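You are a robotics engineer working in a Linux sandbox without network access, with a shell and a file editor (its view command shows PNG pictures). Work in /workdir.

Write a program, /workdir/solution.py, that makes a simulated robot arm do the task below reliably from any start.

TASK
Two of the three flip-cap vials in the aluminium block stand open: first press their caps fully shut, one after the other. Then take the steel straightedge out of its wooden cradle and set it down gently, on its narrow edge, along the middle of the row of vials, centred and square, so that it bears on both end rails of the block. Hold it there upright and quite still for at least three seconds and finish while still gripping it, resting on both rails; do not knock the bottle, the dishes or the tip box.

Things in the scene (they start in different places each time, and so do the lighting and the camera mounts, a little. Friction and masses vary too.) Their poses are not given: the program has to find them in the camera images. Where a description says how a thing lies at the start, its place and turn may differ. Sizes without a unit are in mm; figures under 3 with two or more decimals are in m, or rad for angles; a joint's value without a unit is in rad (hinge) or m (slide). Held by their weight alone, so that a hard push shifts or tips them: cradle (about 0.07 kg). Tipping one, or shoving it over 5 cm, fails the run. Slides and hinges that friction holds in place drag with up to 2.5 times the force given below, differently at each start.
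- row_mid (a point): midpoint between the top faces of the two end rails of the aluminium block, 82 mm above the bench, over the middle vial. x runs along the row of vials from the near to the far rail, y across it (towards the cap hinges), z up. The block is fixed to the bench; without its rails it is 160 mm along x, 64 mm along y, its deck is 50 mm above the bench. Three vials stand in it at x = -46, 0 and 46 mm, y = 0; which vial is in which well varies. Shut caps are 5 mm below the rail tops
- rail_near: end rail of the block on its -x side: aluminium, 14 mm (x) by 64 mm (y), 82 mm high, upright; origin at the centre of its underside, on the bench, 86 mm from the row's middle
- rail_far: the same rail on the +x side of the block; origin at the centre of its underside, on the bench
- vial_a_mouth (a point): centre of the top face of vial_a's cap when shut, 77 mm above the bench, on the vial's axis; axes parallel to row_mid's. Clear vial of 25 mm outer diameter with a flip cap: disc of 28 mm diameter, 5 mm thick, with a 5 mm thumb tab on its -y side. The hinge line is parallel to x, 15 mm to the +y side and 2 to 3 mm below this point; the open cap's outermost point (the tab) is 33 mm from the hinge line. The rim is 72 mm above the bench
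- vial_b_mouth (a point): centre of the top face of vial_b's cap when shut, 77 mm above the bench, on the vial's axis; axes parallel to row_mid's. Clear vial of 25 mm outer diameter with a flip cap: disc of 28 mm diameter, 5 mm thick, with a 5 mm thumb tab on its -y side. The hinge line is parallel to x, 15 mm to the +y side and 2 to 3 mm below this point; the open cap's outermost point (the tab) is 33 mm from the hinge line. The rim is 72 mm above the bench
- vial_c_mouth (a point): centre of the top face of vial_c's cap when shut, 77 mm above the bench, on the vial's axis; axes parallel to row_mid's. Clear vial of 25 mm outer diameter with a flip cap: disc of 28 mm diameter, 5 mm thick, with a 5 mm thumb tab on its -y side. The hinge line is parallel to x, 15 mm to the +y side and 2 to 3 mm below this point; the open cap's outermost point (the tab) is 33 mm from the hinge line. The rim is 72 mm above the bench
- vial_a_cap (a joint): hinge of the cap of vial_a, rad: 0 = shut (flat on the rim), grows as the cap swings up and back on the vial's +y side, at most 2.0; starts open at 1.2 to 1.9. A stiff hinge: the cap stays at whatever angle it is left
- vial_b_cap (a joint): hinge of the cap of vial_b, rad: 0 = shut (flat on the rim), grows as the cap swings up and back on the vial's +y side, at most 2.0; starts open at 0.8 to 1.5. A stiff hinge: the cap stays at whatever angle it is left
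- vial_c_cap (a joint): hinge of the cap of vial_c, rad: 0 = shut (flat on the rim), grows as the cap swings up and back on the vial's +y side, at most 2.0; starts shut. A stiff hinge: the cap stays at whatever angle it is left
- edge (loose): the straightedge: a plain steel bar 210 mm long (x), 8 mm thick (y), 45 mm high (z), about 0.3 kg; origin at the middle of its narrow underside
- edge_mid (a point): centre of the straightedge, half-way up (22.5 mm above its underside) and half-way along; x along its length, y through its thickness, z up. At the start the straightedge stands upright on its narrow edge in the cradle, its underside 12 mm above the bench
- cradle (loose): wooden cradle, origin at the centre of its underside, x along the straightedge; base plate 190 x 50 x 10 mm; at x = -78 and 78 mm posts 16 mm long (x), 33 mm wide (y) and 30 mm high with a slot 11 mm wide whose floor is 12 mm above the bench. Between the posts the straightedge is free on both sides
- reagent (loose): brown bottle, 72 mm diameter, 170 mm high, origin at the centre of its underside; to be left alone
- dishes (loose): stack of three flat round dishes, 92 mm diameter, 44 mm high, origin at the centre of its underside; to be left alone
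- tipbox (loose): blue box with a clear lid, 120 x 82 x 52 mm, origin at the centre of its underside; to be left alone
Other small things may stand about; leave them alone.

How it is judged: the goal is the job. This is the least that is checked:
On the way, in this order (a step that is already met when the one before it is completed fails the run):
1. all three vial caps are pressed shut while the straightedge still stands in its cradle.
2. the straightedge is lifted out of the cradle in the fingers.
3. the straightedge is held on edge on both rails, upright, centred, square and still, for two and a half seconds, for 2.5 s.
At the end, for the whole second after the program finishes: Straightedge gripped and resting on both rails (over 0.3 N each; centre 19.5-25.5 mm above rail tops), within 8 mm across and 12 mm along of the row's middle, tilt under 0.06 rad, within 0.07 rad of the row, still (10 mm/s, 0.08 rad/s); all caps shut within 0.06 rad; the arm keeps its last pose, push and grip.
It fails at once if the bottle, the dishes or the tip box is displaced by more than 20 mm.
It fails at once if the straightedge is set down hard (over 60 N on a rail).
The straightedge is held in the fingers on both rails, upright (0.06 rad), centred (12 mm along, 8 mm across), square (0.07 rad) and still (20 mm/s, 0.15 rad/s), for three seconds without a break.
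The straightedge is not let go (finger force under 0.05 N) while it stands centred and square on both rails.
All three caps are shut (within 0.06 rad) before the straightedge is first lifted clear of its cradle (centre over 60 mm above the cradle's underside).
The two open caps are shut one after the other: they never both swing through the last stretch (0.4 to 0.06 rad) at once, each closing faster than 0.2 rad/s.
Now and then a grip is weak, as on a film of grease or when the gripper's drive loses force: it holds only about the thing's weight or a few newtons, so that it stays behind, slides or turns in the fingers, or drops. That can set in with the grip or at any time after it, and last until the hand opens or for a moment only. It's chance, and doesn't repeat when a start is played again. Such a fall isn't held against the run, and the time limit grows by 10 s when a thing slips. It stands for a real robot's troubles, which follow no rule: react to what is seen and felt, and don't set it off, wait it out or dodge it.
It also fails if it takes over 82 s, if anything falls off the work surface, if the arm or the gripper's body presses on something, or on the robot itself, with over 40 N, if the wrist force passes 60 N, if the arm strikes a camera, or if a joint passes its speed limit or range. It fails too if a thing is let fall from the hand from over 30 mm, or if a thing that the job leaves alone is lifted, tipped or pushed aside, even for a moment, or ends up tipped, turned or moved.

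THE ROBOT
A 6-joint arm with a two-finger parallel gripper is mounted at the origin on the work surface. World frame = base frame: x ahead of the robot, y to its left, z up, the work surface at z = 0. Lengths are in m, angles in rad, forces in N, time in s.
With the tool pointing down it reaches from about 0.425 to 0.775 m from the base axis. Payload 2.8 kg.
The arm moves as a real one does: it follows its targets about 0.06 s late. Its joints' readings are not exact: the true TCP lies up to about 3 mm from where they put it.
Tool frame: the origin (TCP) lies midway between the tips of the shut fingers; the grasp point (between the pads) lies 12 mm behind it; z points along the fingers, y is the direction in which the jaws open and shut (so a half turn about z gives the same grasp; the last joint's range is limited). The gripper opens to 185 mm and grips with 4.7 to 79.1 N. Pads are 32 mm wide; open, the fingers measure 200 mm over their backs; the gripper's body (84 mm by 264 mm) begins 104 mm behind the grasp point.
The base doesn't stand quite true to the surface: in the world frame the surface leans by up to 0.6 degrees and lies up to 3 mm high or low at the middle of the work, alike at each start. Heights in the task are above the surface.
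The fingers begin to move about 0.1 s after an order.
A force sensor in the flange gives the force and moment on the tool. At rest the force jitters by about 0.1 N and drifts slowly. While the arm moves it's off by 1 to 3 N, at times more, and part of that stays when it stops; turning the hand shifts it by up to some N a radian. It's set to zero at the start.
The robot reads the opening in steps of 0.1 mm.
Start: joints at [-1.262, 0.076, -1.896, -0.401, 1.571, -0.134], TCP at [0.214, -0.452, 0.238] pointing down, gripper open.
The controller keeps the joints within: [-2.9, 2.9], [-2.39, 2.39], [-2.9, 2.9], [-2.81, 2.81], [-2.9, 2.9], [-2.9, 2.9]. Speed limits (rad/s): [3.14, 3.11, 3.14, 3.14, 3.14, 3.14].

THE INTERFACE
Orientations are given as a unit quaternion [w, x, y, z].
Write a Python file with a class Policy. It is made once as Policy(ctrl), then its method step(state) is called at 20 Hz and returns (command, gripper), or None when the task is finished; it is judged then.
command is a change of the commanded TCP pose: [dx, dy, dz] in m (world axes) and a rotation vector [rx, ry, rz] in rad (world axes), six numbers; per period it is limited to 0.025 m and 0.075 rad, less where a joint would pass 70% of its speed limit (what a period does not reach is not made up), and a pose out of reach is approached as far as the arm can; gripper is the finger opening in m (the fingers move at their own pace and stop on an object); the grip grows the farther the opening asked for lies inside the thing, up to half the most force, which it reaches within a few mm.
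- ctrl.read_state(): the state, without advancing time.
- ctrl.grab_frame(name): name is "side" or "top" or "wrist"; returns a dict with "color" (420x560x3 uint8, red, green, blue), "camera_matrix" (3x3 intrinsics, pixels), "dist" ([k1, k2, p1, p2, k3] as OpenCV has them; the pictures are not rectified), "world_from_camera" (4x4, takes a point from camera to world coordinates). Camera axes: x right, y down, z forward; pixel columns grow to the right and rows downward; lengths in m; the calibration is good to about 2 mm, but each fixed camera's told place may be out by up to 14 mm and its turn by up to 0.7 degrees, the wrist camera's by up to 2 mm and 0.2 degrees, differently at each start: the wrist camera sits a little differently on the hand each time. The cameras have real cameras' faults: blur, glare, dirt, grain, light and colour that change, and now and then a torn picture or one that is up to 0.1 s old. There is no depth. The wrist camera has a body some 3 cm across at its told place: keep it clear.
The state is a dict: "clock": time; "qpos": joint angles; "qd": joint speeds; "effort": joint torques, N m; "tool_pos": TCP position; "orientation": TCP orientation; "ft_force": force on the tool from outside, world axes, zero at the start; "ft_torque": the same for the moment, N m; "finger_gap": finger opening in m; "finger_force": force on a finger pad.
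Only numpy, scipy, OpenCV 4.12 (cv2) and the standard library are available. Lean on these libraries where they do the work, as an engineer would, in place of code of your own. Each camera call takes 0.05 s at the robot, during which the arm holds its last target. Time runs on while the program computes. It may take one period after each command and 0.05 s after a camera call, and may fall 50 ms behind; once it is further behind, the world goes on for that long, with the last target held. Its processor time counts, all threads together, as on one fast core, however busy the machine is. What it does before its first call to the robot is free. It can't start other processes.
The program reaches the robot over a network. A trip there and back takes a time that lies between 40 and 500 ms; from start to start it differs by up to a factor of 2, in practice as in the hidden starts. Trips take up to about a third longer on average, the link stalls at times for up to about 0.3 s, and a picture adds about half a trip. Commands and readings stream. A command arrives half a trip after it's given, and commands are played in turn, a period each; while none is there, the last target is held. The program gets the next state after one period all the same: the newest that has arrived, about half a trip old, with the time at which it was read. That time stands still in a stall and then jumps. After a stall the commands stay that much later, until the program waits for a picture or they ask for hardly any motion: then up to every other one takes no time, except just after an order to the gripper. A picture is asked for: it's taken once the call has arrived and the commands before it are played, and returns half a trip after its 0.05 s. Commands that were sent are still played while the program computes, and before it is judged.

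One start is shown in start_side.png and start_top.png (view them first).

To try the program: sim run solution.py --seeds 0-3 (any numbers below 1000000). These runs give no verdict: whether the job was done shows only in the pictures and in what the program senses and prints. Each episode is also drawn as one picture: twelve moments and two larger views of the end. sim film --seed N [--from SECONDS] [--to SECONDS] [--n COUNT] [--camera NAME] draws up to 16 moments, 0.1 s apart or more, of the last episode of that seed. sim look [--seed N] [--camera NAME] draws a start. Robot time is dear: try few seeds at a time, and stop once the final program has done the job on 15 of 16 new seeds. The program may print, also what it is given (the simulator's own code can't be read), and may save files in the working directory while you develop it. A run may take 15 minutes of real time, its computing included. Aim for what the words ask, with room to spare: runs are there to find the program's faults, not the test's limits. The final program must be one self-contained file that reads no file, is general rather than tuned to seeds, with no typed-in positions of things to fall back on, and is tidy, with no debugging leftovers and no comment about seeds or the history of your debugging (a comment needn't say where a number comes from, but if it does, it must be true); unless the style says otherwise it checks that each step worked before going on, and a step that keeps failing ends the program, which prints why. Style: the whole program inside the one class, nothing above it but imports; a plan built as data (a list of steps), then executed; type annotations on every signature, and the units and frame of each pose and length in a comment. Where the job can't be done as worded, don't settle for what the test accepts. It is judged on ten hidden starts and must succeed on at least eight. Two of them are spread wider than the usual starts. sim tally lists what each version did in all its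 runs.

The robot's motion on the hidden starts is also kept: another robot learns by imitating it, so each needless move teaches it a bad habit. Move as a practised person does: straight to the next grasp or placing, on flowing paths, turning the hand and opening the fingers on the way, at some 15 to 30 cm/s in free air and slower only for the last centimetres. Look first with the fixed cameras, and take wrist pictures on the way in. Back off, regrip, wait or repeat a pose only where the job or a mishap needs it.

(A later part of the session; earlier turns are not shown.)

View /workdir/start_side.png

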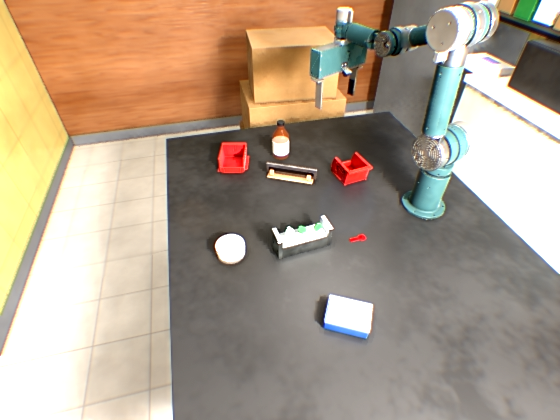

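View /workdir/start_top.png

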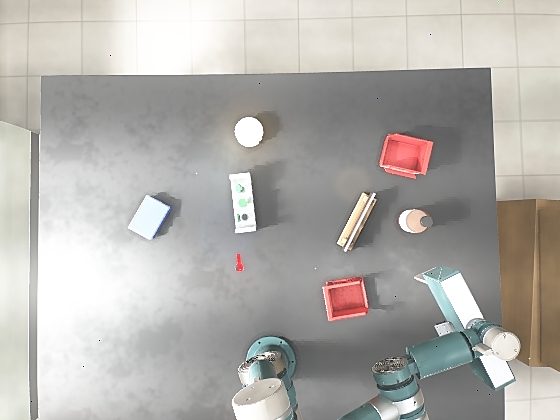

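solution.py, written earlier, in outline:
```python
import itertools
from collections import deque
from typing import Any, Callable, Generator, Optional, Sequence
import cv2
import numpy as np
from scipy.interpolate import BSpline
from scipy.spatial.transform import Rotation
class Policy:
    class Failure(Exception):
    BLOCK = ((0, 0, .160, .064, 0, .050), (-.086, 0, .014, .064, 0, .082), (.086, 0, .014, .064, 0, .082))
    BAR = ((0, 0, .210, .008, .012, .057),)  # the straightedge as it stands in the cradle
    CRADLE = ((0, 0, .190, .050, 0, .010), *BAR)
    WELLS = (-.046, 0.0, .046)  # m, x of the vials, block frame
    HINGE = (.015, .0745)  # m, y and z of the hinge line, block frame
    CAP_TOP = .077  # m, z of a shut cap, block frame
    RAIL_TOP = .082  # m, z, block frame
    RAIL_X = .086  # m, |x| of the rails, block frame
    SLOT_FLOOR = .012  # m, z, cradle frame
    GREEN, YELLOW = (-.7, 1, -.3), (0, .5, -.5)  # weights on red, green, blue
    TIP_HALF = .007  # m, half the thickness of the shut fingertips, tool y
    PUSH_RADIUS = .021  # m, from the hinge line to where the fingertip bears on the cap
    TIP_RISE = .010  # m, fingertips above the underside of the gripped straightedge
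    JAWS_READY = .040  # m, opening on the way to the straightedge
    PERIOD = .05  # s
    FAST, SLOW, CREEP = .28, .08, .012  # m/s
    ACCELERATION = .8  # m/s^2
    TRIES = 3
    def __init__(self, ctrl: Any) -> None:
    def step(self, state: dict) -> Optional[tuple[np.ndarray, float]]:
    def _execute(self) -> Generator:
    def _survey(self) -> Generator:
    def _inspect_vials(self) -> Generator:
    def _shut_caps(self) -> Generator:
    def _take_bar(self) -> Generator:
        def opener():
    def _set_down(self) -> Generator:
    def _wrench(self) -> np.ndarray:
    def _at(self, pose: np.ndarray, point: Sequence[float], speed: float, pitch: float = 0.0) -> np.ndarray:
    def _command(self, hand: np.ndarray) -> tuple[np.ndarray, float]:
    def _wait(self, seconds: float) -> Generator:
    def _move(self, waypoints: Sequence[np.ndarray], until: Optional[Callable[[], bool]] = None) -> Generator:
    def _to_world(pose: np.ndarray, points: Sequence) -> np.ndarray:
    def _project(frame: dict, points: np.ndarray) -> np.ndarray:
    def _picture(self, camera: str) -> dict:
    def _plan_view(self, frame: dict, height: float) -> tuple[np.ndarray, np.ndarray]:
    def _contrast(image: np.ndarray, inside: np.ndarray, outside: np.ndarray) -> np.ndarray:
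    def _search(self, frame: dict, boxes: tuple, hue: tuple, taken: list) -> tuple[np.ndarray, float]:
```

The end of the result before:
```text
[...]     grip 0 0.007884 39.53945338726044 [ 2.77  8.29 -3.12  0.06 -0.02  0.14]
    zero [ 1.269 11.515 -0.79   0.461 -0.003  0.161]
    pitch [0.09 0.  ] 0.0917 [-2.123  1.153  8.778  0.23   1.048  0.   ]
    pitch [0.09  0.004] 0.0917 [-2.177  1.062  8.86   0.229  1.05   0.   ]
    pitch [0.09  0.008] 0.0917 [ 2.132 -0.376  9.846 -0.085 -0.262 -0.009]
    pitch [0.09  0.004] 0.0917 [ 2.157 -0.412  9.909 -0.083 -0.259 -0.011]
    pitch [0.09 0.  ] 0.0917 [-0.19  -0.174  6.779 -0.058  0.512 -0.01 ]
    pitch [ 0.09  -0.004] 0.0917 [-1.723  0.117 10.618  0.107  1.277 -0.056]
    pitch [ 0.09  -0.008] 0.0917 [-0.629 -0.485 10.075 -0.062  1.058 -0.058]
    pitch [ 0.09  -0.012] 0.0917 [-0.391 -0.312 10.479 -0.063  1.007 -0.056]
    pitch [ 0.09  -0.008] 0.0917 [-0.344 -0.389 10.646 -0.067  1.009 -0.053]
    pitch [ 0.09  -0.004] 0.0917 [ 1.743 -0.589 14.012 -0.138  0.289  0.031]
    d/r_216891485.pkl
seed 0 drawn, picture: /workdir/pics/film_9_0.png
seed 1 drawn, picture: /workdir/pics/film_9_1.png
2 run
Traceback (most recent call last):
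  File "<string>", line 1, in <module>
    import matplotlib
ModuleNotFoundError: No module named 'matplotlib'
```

```bash
cd /workdir; cat > lg.py <<'E'
import sys,pickle,numpy as np
from scipy.spatial.transform import Rotation as R
d=pickle.load(open(sys.argv[1],'rb'));L=d['log'];b=d['block'];r=R.from_euler('z',-b[3]);k=int(sys.argv[4]) if len(sys.argv)>4 else 1
print('t | pos | cmd | pitch cmdpitch roll| F | M | gap ff')
for l in L[(L[:,0]>=float(sys.argv[2]))&(L[:,0]<=float(sys.argv[3]))][::k]:
    o=np.r_[b[:2],0]
    print('%5.2f|%6.1f %6.1f %6.1f|%6.1f %6.1f %6.1f|%5.1f %5.1f %4.1f|%5.1f %5.1f %5.1f|%5.2f %5.2f %5.2f|%4.1f %4.1f'%(l[0],*r.apply(l[1:4]-o)*1e3,*r.apply(l[15:18]-o)*1e3,l[5]*1e3,l[19]*1e3,(l[6]%(2*np.pi)-np.pi)*1e3,*r.apply(l[7:10]),*r.apply(l[10:13]),l[13]*1e3,l[14]))
E
cat > sh.py <<'E'
import sys,pickle,numpy as np,cv2
from solution import Policy
v=Policy.__new__(Policy);rows=[]
for n in sys.argv[1:]:
    d=pickle.load(open(n,'rb'));row=[]
    for f in d['pics']:
        if f['cam']!='wrist':continue
        im=(f['color']*(.75+.25*f['clear'][...,None])).astype(np.uint8)[...,::-1].copy()
        for bx,p in f['fits'][-1:]:
            for q in v._project(f,v._to_world(p,v._outline(f,bx,p,.006)[0])): cv2.circle(im,tuple(np.int32(q.round()).tolist()),0,(0,0,255),1)
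        row.append(im[:340,90:420])
    row=(row+[0*row[0]]*6)[:6];rows.append(np.hstack(row))
cv2.imwrite('m.png',np.vstack(rows))
E
python3 lg.py d/r_216892216.pkl 4.3 8; python3 lg.py d/r_216891485.pkl 4 6.3;python3 lg.py d/r_216891485.pkl 13.3 20 2; python3 sh.py d/r_216892216.pkl d/r_216891485.pkl; sim film --seed 0 --from 4.4 --to 6.6 --n 12 --camera wrist
```

View /workdir/m.png

```text
t | pos | cmd | pitch cmdpitch roll| F | M | gap ff
 4.32|  -1.4  -68.4  213.7|  -1.4  -38.0  191.0| -1.3   0.0 -0.9| -5.6  -4.9   0.9|-0.22  0.19  0.04| 0.4  0.0
 4.37|  -1.1  -61.7  209.0|  -1.2  -27.1  182.6| -1.6   0.0 -0.6| -6.2  -5.1   0.4|-0.23  0.20  0.05| 0.4  0.0
 4.42|  -1.0  -53.5  202.9|  -1.0  -16.4  174.2| -1.5   0.0 -0.7| -6.4  -5.0   0.9|-0.21  0.19  0.04| 0.4  0.0
 4.47|  -1.0  -44.1  195.6|  -0.8   -5.9  165.7| -0.9   0.0 -1.2| -6.0  -1.8  -0.6| 0.02  0.18  0.04| 0.4  0.0
 4.52|  -1.1  -34.7  187.7|  -0.7    4.2  157.2|  0.2   0.0 -2.3| -5.5  -4.4  -0.4|-0.18  0.20  0.04| 0.4  0.0
 4.57|  -1.0  -24.2  179.4|  -0.5   13.8  148.6|  0.3   0.0 -2.5| -4.9  -3.6  -0.2|-0.14  0.18  0.04| 0.4  0.0
 4.61|  -0.9  -15.3  172.1|  -0.3   22.8  140.0|  0.6   0.0 -2.8| -5.5  -3.4   0.2|-0.11  0.20  0.05| 0.4  0.0
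 4.67|  -0.9   -3.2  161.7|  -0.2   30.8  131.4|  1.2   0.0 -3.5| -4.9  -4.6  -0.7|-0.09  0.19  0.04| 0.4  0.0
 4.72|  -0.8    6.8  152.8|  -0.1   36.9  123.7|  1.5   0.0 -3.9| -5.5  -4.3  -0.0|-0.08  0.19  0.04| 0.4  0.0
 4.77|  -0.7   16.2  144.1|  -0.0   41.0  117.0|  1.6   0.0 -4.0| -5.8  -5.1   0.3|-0.07  0.19  0.04| 0.4  0.0
 4.82|  -0.6   24.9  135.4|  -0.0   42.7  111.4|  1.6   0.0 -4.1| -5.1  -3.4  -0.5|-0.05  0.17  0.04| 0.4  0.0
 4.87|  -0.6   32.3  126.9|  -0.0   42.8  106.2|  1.8   0.0 -4.3| -4.9  -3.1  -0.0|-0.01  0.18  0.04| 0.4  0.0
 4.92|  -0.6   37.7  119.1|  -0.0   42.4   99.3|  2.2   0.0 -4.8| -4.9  -2.3  -0.3| 0.02  0.17  0.04| 0.4  0.0
 4.97|  -0.7   40.9  112.4|  -0.0   41.5   93.6|  2.6   0.0 -5.4| -5.2  -2.7  -0.3|-0.01  0.19  0.04| 0.4  0.0
 5.02|   0.1   42.9  108.0|  -0.0   40.0   90.0|  0.9   0.0 -3.3| -5.3  -3.6  -0.7|-0.07  0.22  0.05| 0.4  0.0
 5.07|   1.5   44.6  104.8|  -0.0   38.1   89.0| -3.4   0.0  1.8| -4.6  -3.7   0.7|-0.05  0.13  0.04| 0.4  0.0
 5.12|   1.7   44.8  100.0|  -0.0   35.5   90.1| -5.2   0.0  3.9| -5.4  -3.7   0.5|-0.07  0.13  0.04| 0.4  0.0
 5.17|   0.7   43.6   94.4|  -0.0   31.9   91.7| -3.9   0.0  2.3| -5.0  -5.0  -1.3|-0.10  0.16  0.04| 0.4  0.0
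 5.22|  -0.7   41.4   90.3|  -0.0   28.1   93.0| -1.6   0.0 -0.4| -4.9  -3.5  -1.4|-0.07  0.21  0.04| 0.4  0.0
 5.27|  -1.6   38.6   88.1|   0.0   24.2   93.8|  0.5   0.0 -2.9| -4.9  -3.6  -1.7|-0.06  0.21  0.04| 0.4  0.0
 5.32|  -1.9   35.1   88.0|   0.0   20.2   93.8|  2.0   0.0 -4.6| -5.5  -3.3  -2.5|-0.07  0.21  0.04| 0.4  0.0
 5.37|  -1.6   31.3   89.9|   0.0   16.3   93.1|  1.4   0.0 -3.8| -6.0  -1.9  -1.7| 0.32  0.31  0.05| 0.4  0.8
 5.42|  -1.0   27.5   92.5|  -0.0   12.6   91.6| -0.3   0.0 -1.7| -6.5  -1.6  -2.3| 0.37  0.32  0.04| 0.4  0.9
 5.47|  -0.4   23.6   94.4|   0.0    9.2   89.4| -2.0   0.0  0.3| -6.6  -1.2  -1.4| 0.56  0.38  0.04| 0.4  1.2
 5.52|   0.0   19.6   95.1|   0.0    6.4   86.6| -3.1   0.0  1.6| -6.6  -1.8  -0.1| 0.58  0.44  0.04| 0.4  1.2
 5.57|   0.2   15.6   94.5|   0.0    3.8   83.9| -3.5   0.0  2.1| -7.5  -1.7   0.7| 0.57  0.68  0.03| 0.4  1.2
 5.62|   0.4   11.8   92.8|  -0.0    1.9   81.9| -3.7   0.0  2.2| -8.3  -2.5   3.8| 0.17  0.77  0.03| 0.4  1.4
 5.67|   0.6    8.4   90.5|   0.0    1.2   80.9| -3.9   0.0  2.3| -6.4  -2.9   4.1|-0.03  0.60  0.03| 0.4  1.5
 5.71|   0.7    5.9   88.6|  -0.0    1.0   80.2| -4.0   0.0  2.5| -6.9  -2.8   2.5| 0.22  0.76  0.03| 0.4  1.3
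 5.77|   0.7    3.0   86.2|   0.0    1.0   79.6| -4.4   0.0  2.9| -5.6  -1.3   0.8| 0.57  0.29  0.04| 0.4  1.1
 5.82|   0.7    1.3   84.5|   0.0    1.0   79.0| -4.1   0.0  2.4| -5.3  -1.6   0.8| 0.50  0.16  0.04| 0.4  1.1
 5.87|   0.8    0.6   83.2|   0.0    1.0   78.4| -3.7   0.0  1.9| -5.5  -2.7   1.9| 0.19  0.28  0.04| 0.4  1.1
 5.92|   0.9    0.4   82.3|   0.0    1.0   77.8| -3.7   0.0  1.1| -6.4  -5.1   3.2|-0.46  0.52  0.03| 0.4  1.3
 5.97|   1.1    0.4   81.5|   0.0    1.0   77.2| -3.8   0.0  0.8| -6.1  -5.4   3.8|-0.52  0.44  0.03| 0.4  1.4
 6.02|   1.2    0.5   80.7|  -0.0    1.0   76.6| -3.9   0.0  0.7| -6.4  -5.2   3.5|-0.58  0.36  0.04| 0.4  1.4
 6.07|   1.3    0.5   79.9|   0.0    1.0   76.0| -3.8   0.0  0.4| -5.9  -5.4   3.7|-0.64  0.26  0.04| 0.4  1.4
 6.12|   1.2    0.4   79.1|   0.0    1.0   75.4| -3.7   0.0  0.0| -5.5  -5.7   3.1|-0.67  0.16  0.04| 0.4  1.4
 6.17|   1.2    0.3   78.3|   0.0    1.0   74.8| -3.5   0.0 -0.2| -5.3  -6.0   3.5|-0.69  0.08  0.04| 0.4  1.5
 6.22|   1.2    0.3   77.5|   0.0    1.0   74.2| -3.3   0.0 -0.5| -4.6  -6.6   3.4|-0.72  0.03  0.04| 0.4  1.5
 6.27|   1.1    0.2   76.8|   0.0    1.0   73.6| -3.2   0.0 -0.6| -4.8  -6.6   3.0|-0.76  0.03  0.04| 0.4  1.5
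 6.32|   1.1    0.2   76.1|   0.0    1.0   73.0| -3.0   0.0 -0.8| -4.8  -6.5   3.3|-0.76  0.01  0.04| 0.4  1.5
 6.37|   1.1    0.2   75.4|   0.0    1.0   72.4| -2.9   0.0 -0.9| -4.7  -6.4   3.1|-0.77  0.01  0.04| 0.4  1.5
 6.42|   1.1    0.2   74.8|   0.0    1.0   72.4| -3.0   0.0 -0.9| -7.0  -8.8   9.3|-1.40  0.53  0.05| 0.4  5.4
 6.47|   1.2    0.2   74.7|   0.0    1.0   72.4| -3.5   0.0 -0.5|-15.6 -19.8  24.3|-4.14  2.76  0.09| 0.4 11.9
 6.52|   1.2    0.3   74.6|   0.0    1.0   72.4| -3.9   0.0 -0.1|-17.7 -22.7  28.1|-4.85  3.30  0.09| 0.4 14.0
 6.57|   1.2    0.3   74.6|   0.0    1.0   72.4| -4.1   0.0  0.2|-18.2 -23.5  29.5|-5.03  3.45  0.09| 0.4 14.8
 6.62|   1.2    0.3   74.6|   0.0    1.0   72.4| -4.2   0.0  0.3|-18.4 -23.2  29.7|-5.06  3.49  0.10| 0.4 14.8
 6.67|   1.2    0.3   74.6|   0.0    1.0   72.4| -4.2   0.0  0.3|-18.3 -23.5  29.6|-5.06  3.48  0.10| 0.4 14.8
 6.72|   1.2    0.3   74.6|   0.0    1.0   72.4| -4.2   0.0  0.3|-18.5 -23.6  29.7|-5.06  3.49  0.10| 0.4 14.8
 6.77|   1.2    0.3   74.6|   0.0    1.0   72.4| -4.2   0.0  0.3|-18.3 -23.5  29.7|-5.06  3.49  0.10| 0.4 14.8
 6.82|   1.2    0.3   74.6|   0.0    1.0   72.4| -4.2   0.0  0.3|-18.3 -23.3  29.6|-5.06  3.49  0.10| 0.4 14.8
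 7.03|   1.2    0.3   74.6|   0.0    1.0   72.4| -4.2   0.0  0.3|-18.3 -23.3  29.6|-5.06  3.49  0.10| 0.4 14.8
 7.08|   1.2    0.3   74.6|   0.0    1.0   72.4| -4.2   0.0  0.3|-18.3 -23.4  29.7|-5.07  3.48  0.10| 0.4 14.8
 7.12|   1.2    0.3   74.6|   0.0    1.0   72.4| -4.2   0.0  0.3|-18.3 -23.6  29.7|-5.07  3.49  0.10| 0.4 14.8
 7.17|   1.2    0.3   74.6|   0.0    1.0   72.4| -4.2   0.0  0.3|-18.5 -23.3  29.5|-5.07  3.48  0.09| 0.4 14.8
 7.22|   1.2    0.3   74.6|   0.0    1.0   72.4| -4.2   0.0  0.3|-18.4 -23.4  29.8|-5.06  3.48  0.11| 0.4 14.8
 7.28|   1.2    0.3   74.6|   0.0    1.0   72.4| -4.2   0.0  0.3|-18.3 -23.3  29.5|-5.07  3.49  0.10| 0.4 14.8
 7.33|   1.2    0.3   74.6|   0.0    1.0   72.4| -4.2   0.0  0.3|-18.3 -23.3  29.8|-5.07  3.49  0.10| 0.4 14.8
 7.38|   1.2    0.3   74.6|   0.0    1.0   73.4| -4.2   0.0  0.3|-18.1 -23.2  29.6|-5.06  3.48  0.10| 0.4 14.8
 7.58|   1.2    0.3   74.6|   0.2    0.8   76.4| -4.2   0.0  0.3|-18.3 -23.3  29.8|-5.06  3.49  0.10| 0.4 14.8
 7.63|   1.2    0.3   74.6|   0.8   -0.2   81.3| -4.2   0.0  0.3|-18.3 -23.4  29.8|-5.06  3.49  0.10| 0.4 14.8
 7.68|   1.2    0.3   74.6|   2.4   -2.5   87.5| -4.2   0.0  0.3|-18.4 -23.5  29.8|-5.07  3.48  0.09| 0.4 14.8
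 7.73|   1.0    0.1   74.8|   5.4   -6.9   94.4| -3.7   0.0 -0.1| -5.0  -6.3   9.6|-0.85  0.10  0.03| 0.4  5.0
 7.78|  -0.4   -1.5   75.1|   9.9  -13.4  101.3|  0.7   0.0 -4.5| -5.6  -3.0  -1.7|-0.10  0.21  0.04| 0.4  0.0
 7.83|  -1.3   -4.3   77.4|  15.7  -21.9  107.7|  5.4   0.0 -9.5| -6.6  -2.9  -2.1|-0.07  0.29  0.04| 0.4  0.0
 7.88|   0.1   -7.4   82.9|  22.4  -31.7  113.4|  6.8   0.0 -10.7| -7.0  -2.6  -0.8|-0.03  0.31  0.03| 0.4  0.0
 7.93|   3.7  -11.8   90.4|  29.3  -41.8  118.0|  5.7   0.0 -9.3| -7.7  -1.5   0.2|-0.00  0.28  0.04| 0.4  0.0
 7.98|   9.5  -17.8   98.7|  36.4  -52.0  122.0|  3.3   0.0 -6.6| -7.8  -4.1  -0.5|-0.03  0.31  0.04| 0.4  0.0
t | pos | cmd | pitch cmdpitch roll| F | M | gap ff
 4.01| -26.2  -21.8  181.5| -36.7    9.8  152.9| -1.5   0.0  0.0|  5.4   9.1  -0.6| 0.05 -0.05  0.17| 0.4  0.0
 4.06| -29.9  -11.5  172.1| -39.6   18.1  143.8| -0.7   0.0  0.9|  6.4   8.8   0.1| 0.09 -0.03  0.16| 0.4  0.0
 4.11| -33.2   -1.9  162.9| -42.1   25.4  135.1| -0.3   0.0  1.4|  6.1   8.6  -0.1| 0.09 -0.03  0.16| 0.4  0.0
 4.16| -36.3    7.2  153.9| -44.1   31.0  127.4| -0.2   0.0  1.4|  6.0   8.5   0.7| 0.10 -0.03  0.16| 0.4  0.0
 4.21| -39.2   15.6  145.2| -45.4   34.8  120.7| -0.6   0.0  1.1|  5.8   8.3  -1.0| 0.12 -0.03  0.17| 0.4  0.0
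 4.26| -41.7   23.0  137.7| -46.0   36.5  115.3| -1.9   0.0 -0.3|  5.2   8.2   0.3| 0.15 -0.02  0.15| 0.4  0.0
 4.31| -43.8   29.1  130.3| -46.0   36.6  110.3| -2.3   0.0 -0.7|  6.1   8.8  -0.6| 0.17  0.00  0.16| 0.4  0.0
 4.36| -45.3   33.4  123.4| -46.0   36.1  103.7| -1.9   0.0 -0.2|  5.9   9.1   0.4| 0.18  0.00  0.16| 0.4  0.0
 4.41| -46.1   35.6  117.5| -46.0   35.1   98.1| -1.4   0.0  0.3|  5.0   9.9   0.5| 0.18  0.00  0.16| 0.4  0.0
 4.46| -46.0   35.7  112.6| -46.0   33.3   94.8| -2.2   0.0 -0.6|  5.0   8.9   0.7| 0.11  0.00  0.16| 0.4  0.0
 4.51| -45.0   34.7  107.4| -46.0   31.2   93.9| -4.2   0.0 -2.6|  5.7   8.5   1.1| 0.03 -0.04  0.16| 0.4  0.0
 4.56| -44.7   34.3  101.4| -46.0   27.9   94.5| -3.3   0.0 -1.7|  6.2   8.3   0.2| 0.06 -0.07  0.17| 0.4  0.0
 4.61| -45.0   34.0   96.2| -46.0   24.0   95.0| -0.5   0.0  1.2|  6.1   8.7  -1.0| 0.12 -0.07  0.16| 0.4  0.0
 4.66| -45.9   33.2   93.2| -46.0   20.0   95.0|  2.3   0.0  4.0|  6.4   8.3  -1.2| 0.08 -0.08  0.16| 0.4  0.0
 4.71| -46.7   30.9   92.7| -46.0   16.0   94.2|  2.5   0.0  4.3|  5.3   8.8  -1.9| 0.18  0.01  0.16| 0.4  0.0
 4.76| -46.1   26.3   94.5| -46.0   12.3   92.7| -0.5   0.0  1.2|  5.5   8.5   0.1| 0.10 -0.02  0.17| 0.4  0.0
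 4.81| -45.4   21.2   96.0| -46.0    9.0   90.5| -3.2   0.0 -1.3|  5.0  10.6  -0.2| 0.54  0.15  0.14| 0.4  0.8
 4.86| -45.1   16.5   96.3| -46.0    6.2   87.7| -4.7   0.0 -2.4|  5.3  10.5   0.0| 0.55  0.12  0.16| 0.4  0.8
 4.91| -45.2   12.4   94.9| -46.0    3.7   84.8| -4.4   0.0 -2.1|  6.7   9.2   3.1| 0.25 -0.37  0.17| 0.4  1.0
 4.96| -45.6    9.1   92.4| -46.0    1.9   82.8| -2.8   0.0 -0.5|  5.5   8.4   3.2| 0.11 -0.25  0.16| 0.4  1.1
 5.01| -45.7    5.8   89.6| -46.0    1.2   81.8| -2.8   0.0 -0.6|  6.1   7.9   4.1|-0.12 -0.21  0.17| 0.4  1.1
 5.06| -45.9    3.2   86.3| -46.0    1.0   81.2| -2.3   0.0 -0.0|  6.5   7.8   2.8|-0.15 -0.40  0.18| 0.4  1.1
 5.11| -46.3    1.7   83.2| -46.0    1.0   80.5| -0.9   0.0  1.6|  7.4   7.3   1.9|-0.15 -0.47  0.17| 0.4  1.0
 5.16| -46.7    1.1   81.3| -46.0    1.0   79.9|  0.1   0.0  2.7|  6.9   7.2   1.6|-0.16 -0.43  0.17| 0.4  0.9
 5.21| -46.6    0.7   80.7| -46.0    1.0   79.3| -0.0   0.0  2.5|  5.6   9.1   1.4| 0.23 -0.01  0.16| 0.4  0.8
 5.26| -46.3    0.5   80.6| -46.0    1.0   78.7| -0.7   0.0  1.7|  5.1   9.8   0.5| 0.25  0.10  0.16| 0.4  0.4
 5.31| -45.9   -0.0   80.9| -46.0    1.0   78.1| -2.2   0.0  0.0|  5.5   8.8   0.4| 0.06 -0.05  0.16| 0.4  0.0
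 5.36| -45.5   -0.5   81.0| -46.0    1.0   77.5| -3.4   0.0 -1.3|  5.5   8.4   0.4| 0.06 -0.05  0.16| 0.4  0.0
 5.41| -45.2   -0.8   80.8| -46.0    1.0   76.9| -4.2   0.0 -2.1|  4.4   9.3   1.4| 0.32  0.18  0.14| 0.4  0.6
 5.46| -44.9   -1.1   80.5| -46.0    1.0   76.3| -4.6   0.0 -2.7|  4.3   9.3   1.5| 0.29  0.27  0.15| 0.4  0.7
 5.51| -44.9   -1.2   80.0| -46.0    1.0   75.7| -4.8   0.0 -3.0|  4.1   8.1   1.9|-0.03  0.33  0.15| 0.4  0.8
 5.56| -44.9   -1.2   79.4| -46.0    1.0   75.1| -5.1   0.0 -3.3|  5.6   6.8   2.4|-0.32  0.08  0.17| 0.4  0.9
 5.61| -44.9   -1.1   78.7| -46.0    1.0   74.5| -5.1   0.0 -3.2|  5.9   7.2   2.2|-0.34 -0.13  0.17| 0.4  0.9
 5.66| -45.1   -0.9   77.9| -46.0    1.0   73.9| -4.8   0.0 -2.9|  6.2   7.0   2.3|-0.34 -0.21  0.18| 0.4  0.9
 5.71| -45.3   -0.7   77.1| -46.0    1.0   73.3| -4.3   0.0 -2.4|  6.4   6.6   2.8|-0.54 -0.33  0.18| 0.4  2.4
 5.76| -45.2   -0.9   76.8| -46.0    1.0   73.3| -5.0   0.0 -3.2| -3.4  17.0  23.7| 2.24  2.30  0.19| 0.4 11.7
 5.81| -45.1   -0.9   76.8| -46.0    1.0   73.3| -5.5   0.0 -3.8| -7.4  20.9  31.0| 3.28  3.34  0.21| 0.4 15.4
 5.86| -45.1   -0.9   76.7| -46.0    1.0   73.3| -6.0   0.0 -4.3| -9.9  23.5  36.2| 3.99  3.99  0.22| 0.4 18.1
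 5.91| -45.1   -0.9   76.7| -46.0    1.0   73.3| -6.2   0.0 -4.6|-10.2  24.0  36.7| 4.05  4.07  0.24| 0.4 18.3
 5.96| -45.1   -0.9   76.7| -46.0    1.0   73.3| -6.2   0.0 -4.6|-10.2  24.0  36.8| 4.08  4.08  0.23| 0.4 18.2
 6.01| -45.1   -0.9   76.7| -46.0    1.0   73.3| -6.2   0.0 -4.6|-10.2  24.1  36.6| 4.08  4.07  0.22| 0.4 18.2
 6.06| -45.1   -0.9   76.7| -46.0    1.0   73.3| -6.2   0.0 -4.6|-10.4  24.0  36.6| 4.08  4.08  0.23| 0.4 18.2
 6.11| -45.1   -0.9   76.7| -46.0    1.0   73.3| -6.2   0.0 -4.6|-10.4  24.1  36.8| 4.07  4.08  0.22| 0.4 18.2
 6.16| -45.1   -0.9   76.7| -46.0    1.0   73.3| -6.2   0.0 -4.6|-10.1  23.9  36.7| 4.08  4.09  0.22| 0.4 18.2
t | pos | cmd | pitch cmdpitch roll| F | M | gap ff
13.31| 230.4  286.8   20.0| 231.0  287.5   19.7| -0.9   0.0 -1.2|  6.1   6.2  -3.1| 0.05 -0.04  0.14| 7.9 39.5
13.41| 230.4  286.8   20.0| 231.0  287.5   19.7| -0.9   0.0 -1.2|  6.0   6.2  -3.3| 0.04 -0.05  0.14| 7.9 39.5
13.51| 230.4  286.8   20.0| 231.0  287.5   19.7| -0.9   0.0 -1.2|  6.0   6.4  -2.9| 0.04 -0.05  0.14| 7.9 39.5
13.61| 230.4  286.8   20.0| 231.0  287.5   23.7| -0.9   0.0 -1.2|  6.2   6.2  -3.2| 0.05 -0.04  0.15| 7.9 39.5
13.71| 230.7  286.7   20.7| 231.0  287.5   35.7| -1.8   0.0 -1.1|  5.6   6.5  -4.8| 0.06 -0.00  0.15| 7.9 39.5
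13.81| 229.4  287.0   25.8| 231.0  287.5   52.6|  1.1   0.0 -1.4|  6.3   5.7  -5.0| 0.04 -0.09  0.15| 7.9 39.5
13.91| 227.2  287.4   38.4| 231.0  287.5   71.0|  6.2   0.0 -1.9|  5.4   6.0  -5.0| 0.06  0.03  0.15| 7.9 39.5
14.01| 228.2  287.4   57.6| 231.0  287.5   89.6|  2.6   0.0 -1.6|  5.9   5.7  -3.5| 0.06 -0.06  0.14| 7.9 39.5
14.11| 228.6  287.4   77.3| 229.5  285.6  102.4|  1.4   0.0 -1.4|  5.7   5.9  -3.0| 0.06 -0.01  0.14| 7.9 39.5
14.21| 229.6  287.3   95.4| 222.6  277.0  113.8| -2.7   0.0 -1.0|  6.1   6.1  -1.2| 0.04 -0.11  0.14| 7.9 39.5
14.31| 227.4  286.0  107.8| 209.3  260.5  123.4| -3.3   0.0 -0.9|  6.1   8.9  -5.1| 0.37 -0.03  0.15| 7.9 39.5
14.41| 221.2  275.2  120.8| 193.5  240.8  129.7| -9.1   0.0 -0.6|  7.8   9.3  -2.2| 0.27 -0.22  0.15| 7.9 39.5
14.51| 206.2  256.8  129.4| 177.0  220.2  133.7| -7.6   0.0 -1.2|  6.6   8.2  -3.2| 0.10 -0.09  0.14| 7.9 39.5
14.61| 188.2  236.3  133.6| 160.1  199.2  136.2| -2.3   0.0 -1.4|  6.3   7.3  -2.9| 0.08 -0.03  0.15| 7.9 39.5
14.71| 171.4  215.1  136.9| 143.0  177.9  137.7| -1.9   0.0 -1.5|  6.2   7.7  -2.8| 0.07 -0.05  0.15| 7.9 39.5
14.81| 154.4  193.7  138.9| 125.8  156.5  138.5| -1.7   0.0 -1.6|  6.0   7.3  -3.6| 0.06 -0.03  0.15| 7.9 39.5
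14.91| 137.3  172.3  140.1| 108.6  135.1  138.7| -1.4   0.0 -1.6|  5.9   7.1  -2.3| 0.06 -0.03  0.16| 7.9 39.5
15.01| 120.1  150.7  140.6|  91.4  113.7  138.4| -1.2   0.0 -1.7|  5.4   6.8  -2.3| 0.06 -0.04  0.15| 7.9 39.5
15.11| 103.0  129.2  140.5|  74.5   92.7  137.4| -1.0   0.0 -1.7|  5.3   6.9  -3.0| 0.05 -0.03  0.15| 7.9 39.5
15.21|  86.0  107.8  140.0|  58.0   72.2  135.6| -1.0   0.0 -1.8|  4.8   7.5  -4.1| 0.05 -0.03  0.16| 7.9 39.5
15.31|  69.3   86.8  138.8|  42.4   52.7  132.8| -0.9   0.0 -2.0|  5.4   8.6  -4.2| 0.05 -0.01  0.16| 7.9 39.5
15.41|  53.2   66.4  136.8|  27.9   34.7  128.6| -1.0   0.0 -2.1|  6.2   7.4  -2.3| 0.03 -0.01  0.16| 7.9 39.5
15.51|  37.9   47.2  133.6|  15.2   18.9  122.5| -1.0   0.0 -2.3|  6.2   8.4  -3.5| 0.01 -0.01  0.16| 7.9 39.5
15.61|  24.4   29.4  130.9|   5.5    6.9  114.0| -3.8   0.0 -4.8|  4.9   7.9  -3.2|-0.00  0.04  0.17| 7.9 39.5
15.71|  13.3   14.2  125.7|   0.6    0.8  103.7| -6.2   0.0 -7.3|  4.4   7.7  -3.0|-0.06  0.06  0.17| 7.9 39.5
15.81|   5.0    3.7  116.4|   0.0    0.0   98.1| -6.0   0.0 -7.5|  5.0   7.0  -3.5|-0.13  0.12  0.16| 7.9 39.5
15.91|   1.3    0.2  105.7|   0.0    0.0   97.7| -3.6   0.0 -5.3|  4.5   6.7  -1.4|-0.03  0.20  0.17| 7.9 39.5
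16.01|   0.6    0.7  100.3|   0.0    0.0   97.7| -1.4   0.0 -2.4|  5.1   9.2  -1.5| 0.36  0.01  0.15| 7.9 39.5
16.11|   1.0    0.5  100.1|   0.0    0.0   97.7| -2.5   0.0 -2.5|  4.9   9.1  -1.8| 0.33  0.01  0.16| 7.9 39.5
16.21|   1.1    0.3  100.2|   0.0    0.0   97.7| -3.4   0.0 -2.3|  5.3  10.1  -1.2| 0.53 -0.05  0.16| 7.9 39.5
16.31|   0.9   -0.1   99.7|   0.0    0.0   97.7| -3.5   0.0 -1.9|  6.3  10.0  -0.8| 0.41 -0.20  0.16| 7.9 39.5
16.41|   0.5   -0.4   99.3|   0.0   -0.0   97.5| -3.0   0.0 -1.4|  6.0   9.6  -0.7| 0.38 -0.20  0.16| 7.9 39.5
16.51|   0.3   -0.6   99.0|   0.0    0.0   96.9| -2.7   0.0 -1.0|  5.9   9.6  -1.0| 0.40 -0.19  0.17| 7.9 39.5
16.61|   0.3   -0.8   98.7|  -0.0    0.0   96.3| -2.8   0.0 -1.3|  5.9   9.4  -0.3| 0.28 -0.13  0.16| 7.9 39.5
16.71|   0.1   -0.8   97.8|   0.0    0.0   95.7| -2.4   0.0 -0.9|  5.7   9.3  -0.4| 0.26 -0.09  0.16| 7.9 39.5
16.81|  -0.1   -0.7   97.0|   0.0    0.0   95.1| -2.1   0.0 -0.6|  5.5   9.3  -0.2| 0.24 -0.06  0.16| 7.9 39.5
16.91|  -0.1   -0.7   96.4|   0.0    0.0   94.5| -2.0   0.0 -0.5|  5.6   8.9  -0.4| 0.22 -0.05  0.16| 7.9 39.5
17.01|  -0.1   -0.7   95.8|   0.0    0.0   93.9| -2.0   0.0 -0.5|  5.4   8.9  -0.0| 0.20 -0.04  0.16| 7.9 39.5
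17.11|  -0.1   -0.7   95.2|   0.0    0.0   93.3| -2.0   0.0 -0.5|  5.5   9.0   0.2| 0.19 -0.04  0.16| 7.9 39.5
17.21|  -0.1   -0.7   94.6|   0.0    0.0   92.7| -2.0   0.0 -0.5|  5.6   9.4   0.1| 0.16 -0.04  0.17| 7.9 39.5
17.31|  -0.1   -0.7   93.9|   0.0    0.0   92.1| -2.0   0.0 -0.5|  5.7   8.8  -0.1| 0.15 -0.03  0.16| 7.9 39.5
17.41|  -0.1   -0.7   93.3|   0.0    0.0   91.5| -2.0   0.0 -0.5|  5.5   8.7  -0.1| 0.12 -0.04  0.16| 7.9 39.5
17.51|  -0.1   -0.7   92.7|   0.0    0.0   90.9| -2.0   0.0 -0.5|  5.7   8.5  -0.1| 0.10 -0.03  0.16| 7.9 39.5
17.61|  -0.1   -0.7   92.1|   0.0    0.0   90.3| -2.0   0.0 -0.5|  5.5   8.8   0.4| 0.07 -0.04  0.17| 7.9 39.5
17.71|  -0.0   -0.8   91.7|   0.0    0.0   90.0| -2.2   0.0 -0.9|  3.8  10.4   5.3| 0.51  0.70  0.13| 7.9 39.5
17.81|   0.3   -1.1   91.7|   0.0    0.0   90.0| -3.2   0.0 -1.8|  3.8  11.0   8.5| 0.66  0.83  0.16| 7.9 39.5
17.91|   0.3   -1.1   91.7|   0.0    0.0   90.0| -3.4   0.0 -2.0|  4.1  10.9   8.2| 0.65  0.85  0.16| 7.9 39.5
18.01|   0.3   -1.1   91.7|   0.0    0.0   90.0| -3.4   0.0 -2.0|  4.1  11.0   8.1| 0.64  0.85  0.16| 7.9 39.5
18.11|   0.3   -1.1   91.7|   0.0    0.0   90.0| -3.4   0.0 -2.0|  4.1  11.0   8.1| 0.64  0.85  0.17| 7.9 39.5
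18.21|   0.3   -1.1   91.7|   0.0    0.0   90.0| -3.4   0.0 -2.0|  3.9  11.1   7.8| 0.64  0.85  0.16| 7.9 39.5
18.31|   0.3   -1.1   91.7|   0.0    0.0   90.0| -3.4   4.0 -2.0|  3.9  10.8   8.1| 0.65  0.85  0.16| 7.9 39.5
18.41|   0.3   -1.1   91.7|   0.0    0.0   90.0| -3.4   4.0 -2.0|  3.9  10.9   8.1| 0.64  0.84  0.16| 7.9 39.5
18.51|   0.3   -1.1   91.7|   0.0    0.0   90.0| -3.4   4.0 -2.0|  3.9  10.9   8.1| 0.65  0.84  0.16| 7.9 39.5
18.61|   0.3   -1.1   91.7|   0.0    0.0   90.0| -3.4   4.0 -2.0|  4.0  11.0   7.9| 0.64  0.85  0.17| 7.9 39.5
18.71|   0.3   -1.1   91.7|   0.0    0.0   90.0| -3.4   4.0 -2.0|  3.9  10.9   8.0| 0.65  0.85  0.17| 7.9 39.5
18.81|   0.3   -1.1   91.7|   0.0    0.0   90.0| -3.4   8.0 -2.0|  4.0  10.9   8.0| 0.65  0.85  0.16| 7.9 39.5
18.91|   0.3   -1.1   91.7|   0.0    0.0   90.0| -3.3   8.0 -1.9|  6.8   8.6   8.8| 0.07  0.16  0.16| 7.9 39.5
19.01|   0.2   -1.1   91.7|   0.0    0.0   90.0| -1.7   8.0 -0.7|  7.9   9.8   9.2| 0.42 -0.36  0.15| 7.9 39.5
19.11|   0.2   -1.1   91.7|   0.0    0.0   90.0| -1.6   8.0 -0.6|  8.0   9.4   9.1| 0.32 -0.46  0.15| 7.9 39.5
19.21|   0.2   -1.1   91.7|   0.0    0.0   90.0| -1.6   8.0 -0.6|  8.3   9.6   9.0| 0.33 -0.46  0.15| 7.9 39.5
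19.31|   0.2   -1.1   91.7|   0.0    0.0   90.0| -1.6   8.0 -0.6|  8.4   9.3   9.2| 0.33 -0.46  0.16| 7.9 39.5
19.41|   0.2   -1.1   91.7|   0.0    0.0   90.0| -1.6   4.0 -0.6|  8.4   9.6   9.1| 0.33 -0.46  0.14| 7.9 39.5
19.51|   0.2   -1.1   91.7|   0.0    0.0   90.0| -1.6   4.0 -0.6|  8.4   9.4   9.2| 0.34 -0.46  0.15| 7.9 39.5
19.61|   0.2   -1.1   91.7|   0.0    0.0   90.0| -1.6   4.0 -0.6|  8.2   9.5   9.2| 0.33 -0.46  0.15| 7.9 39.5
19.71|   0.2   -1.1   91.7|   0.0    0.0   90.0| -1.6   4.0 -0.6|  8.2   9.5   9.1| 0.33 -0.47  0.15| 7.9 39.5
19.81|   0.2   -1.1   91.7|   0.0    0.0   90.0| -1.6   4.0 -0.6|  8.2   9.3   9.2| 0.33 -0.46  0.15| 7.9 39.5
19.91|   0.2   -1.1   91.7|   0.0    0.0   90.0| -1.6   0.0 -0.6|  8.2   9.3   9.0| 0.33 -0.46  0.15| 7.9 39.5
picture: /workdir/pics/part_0_0.png
```

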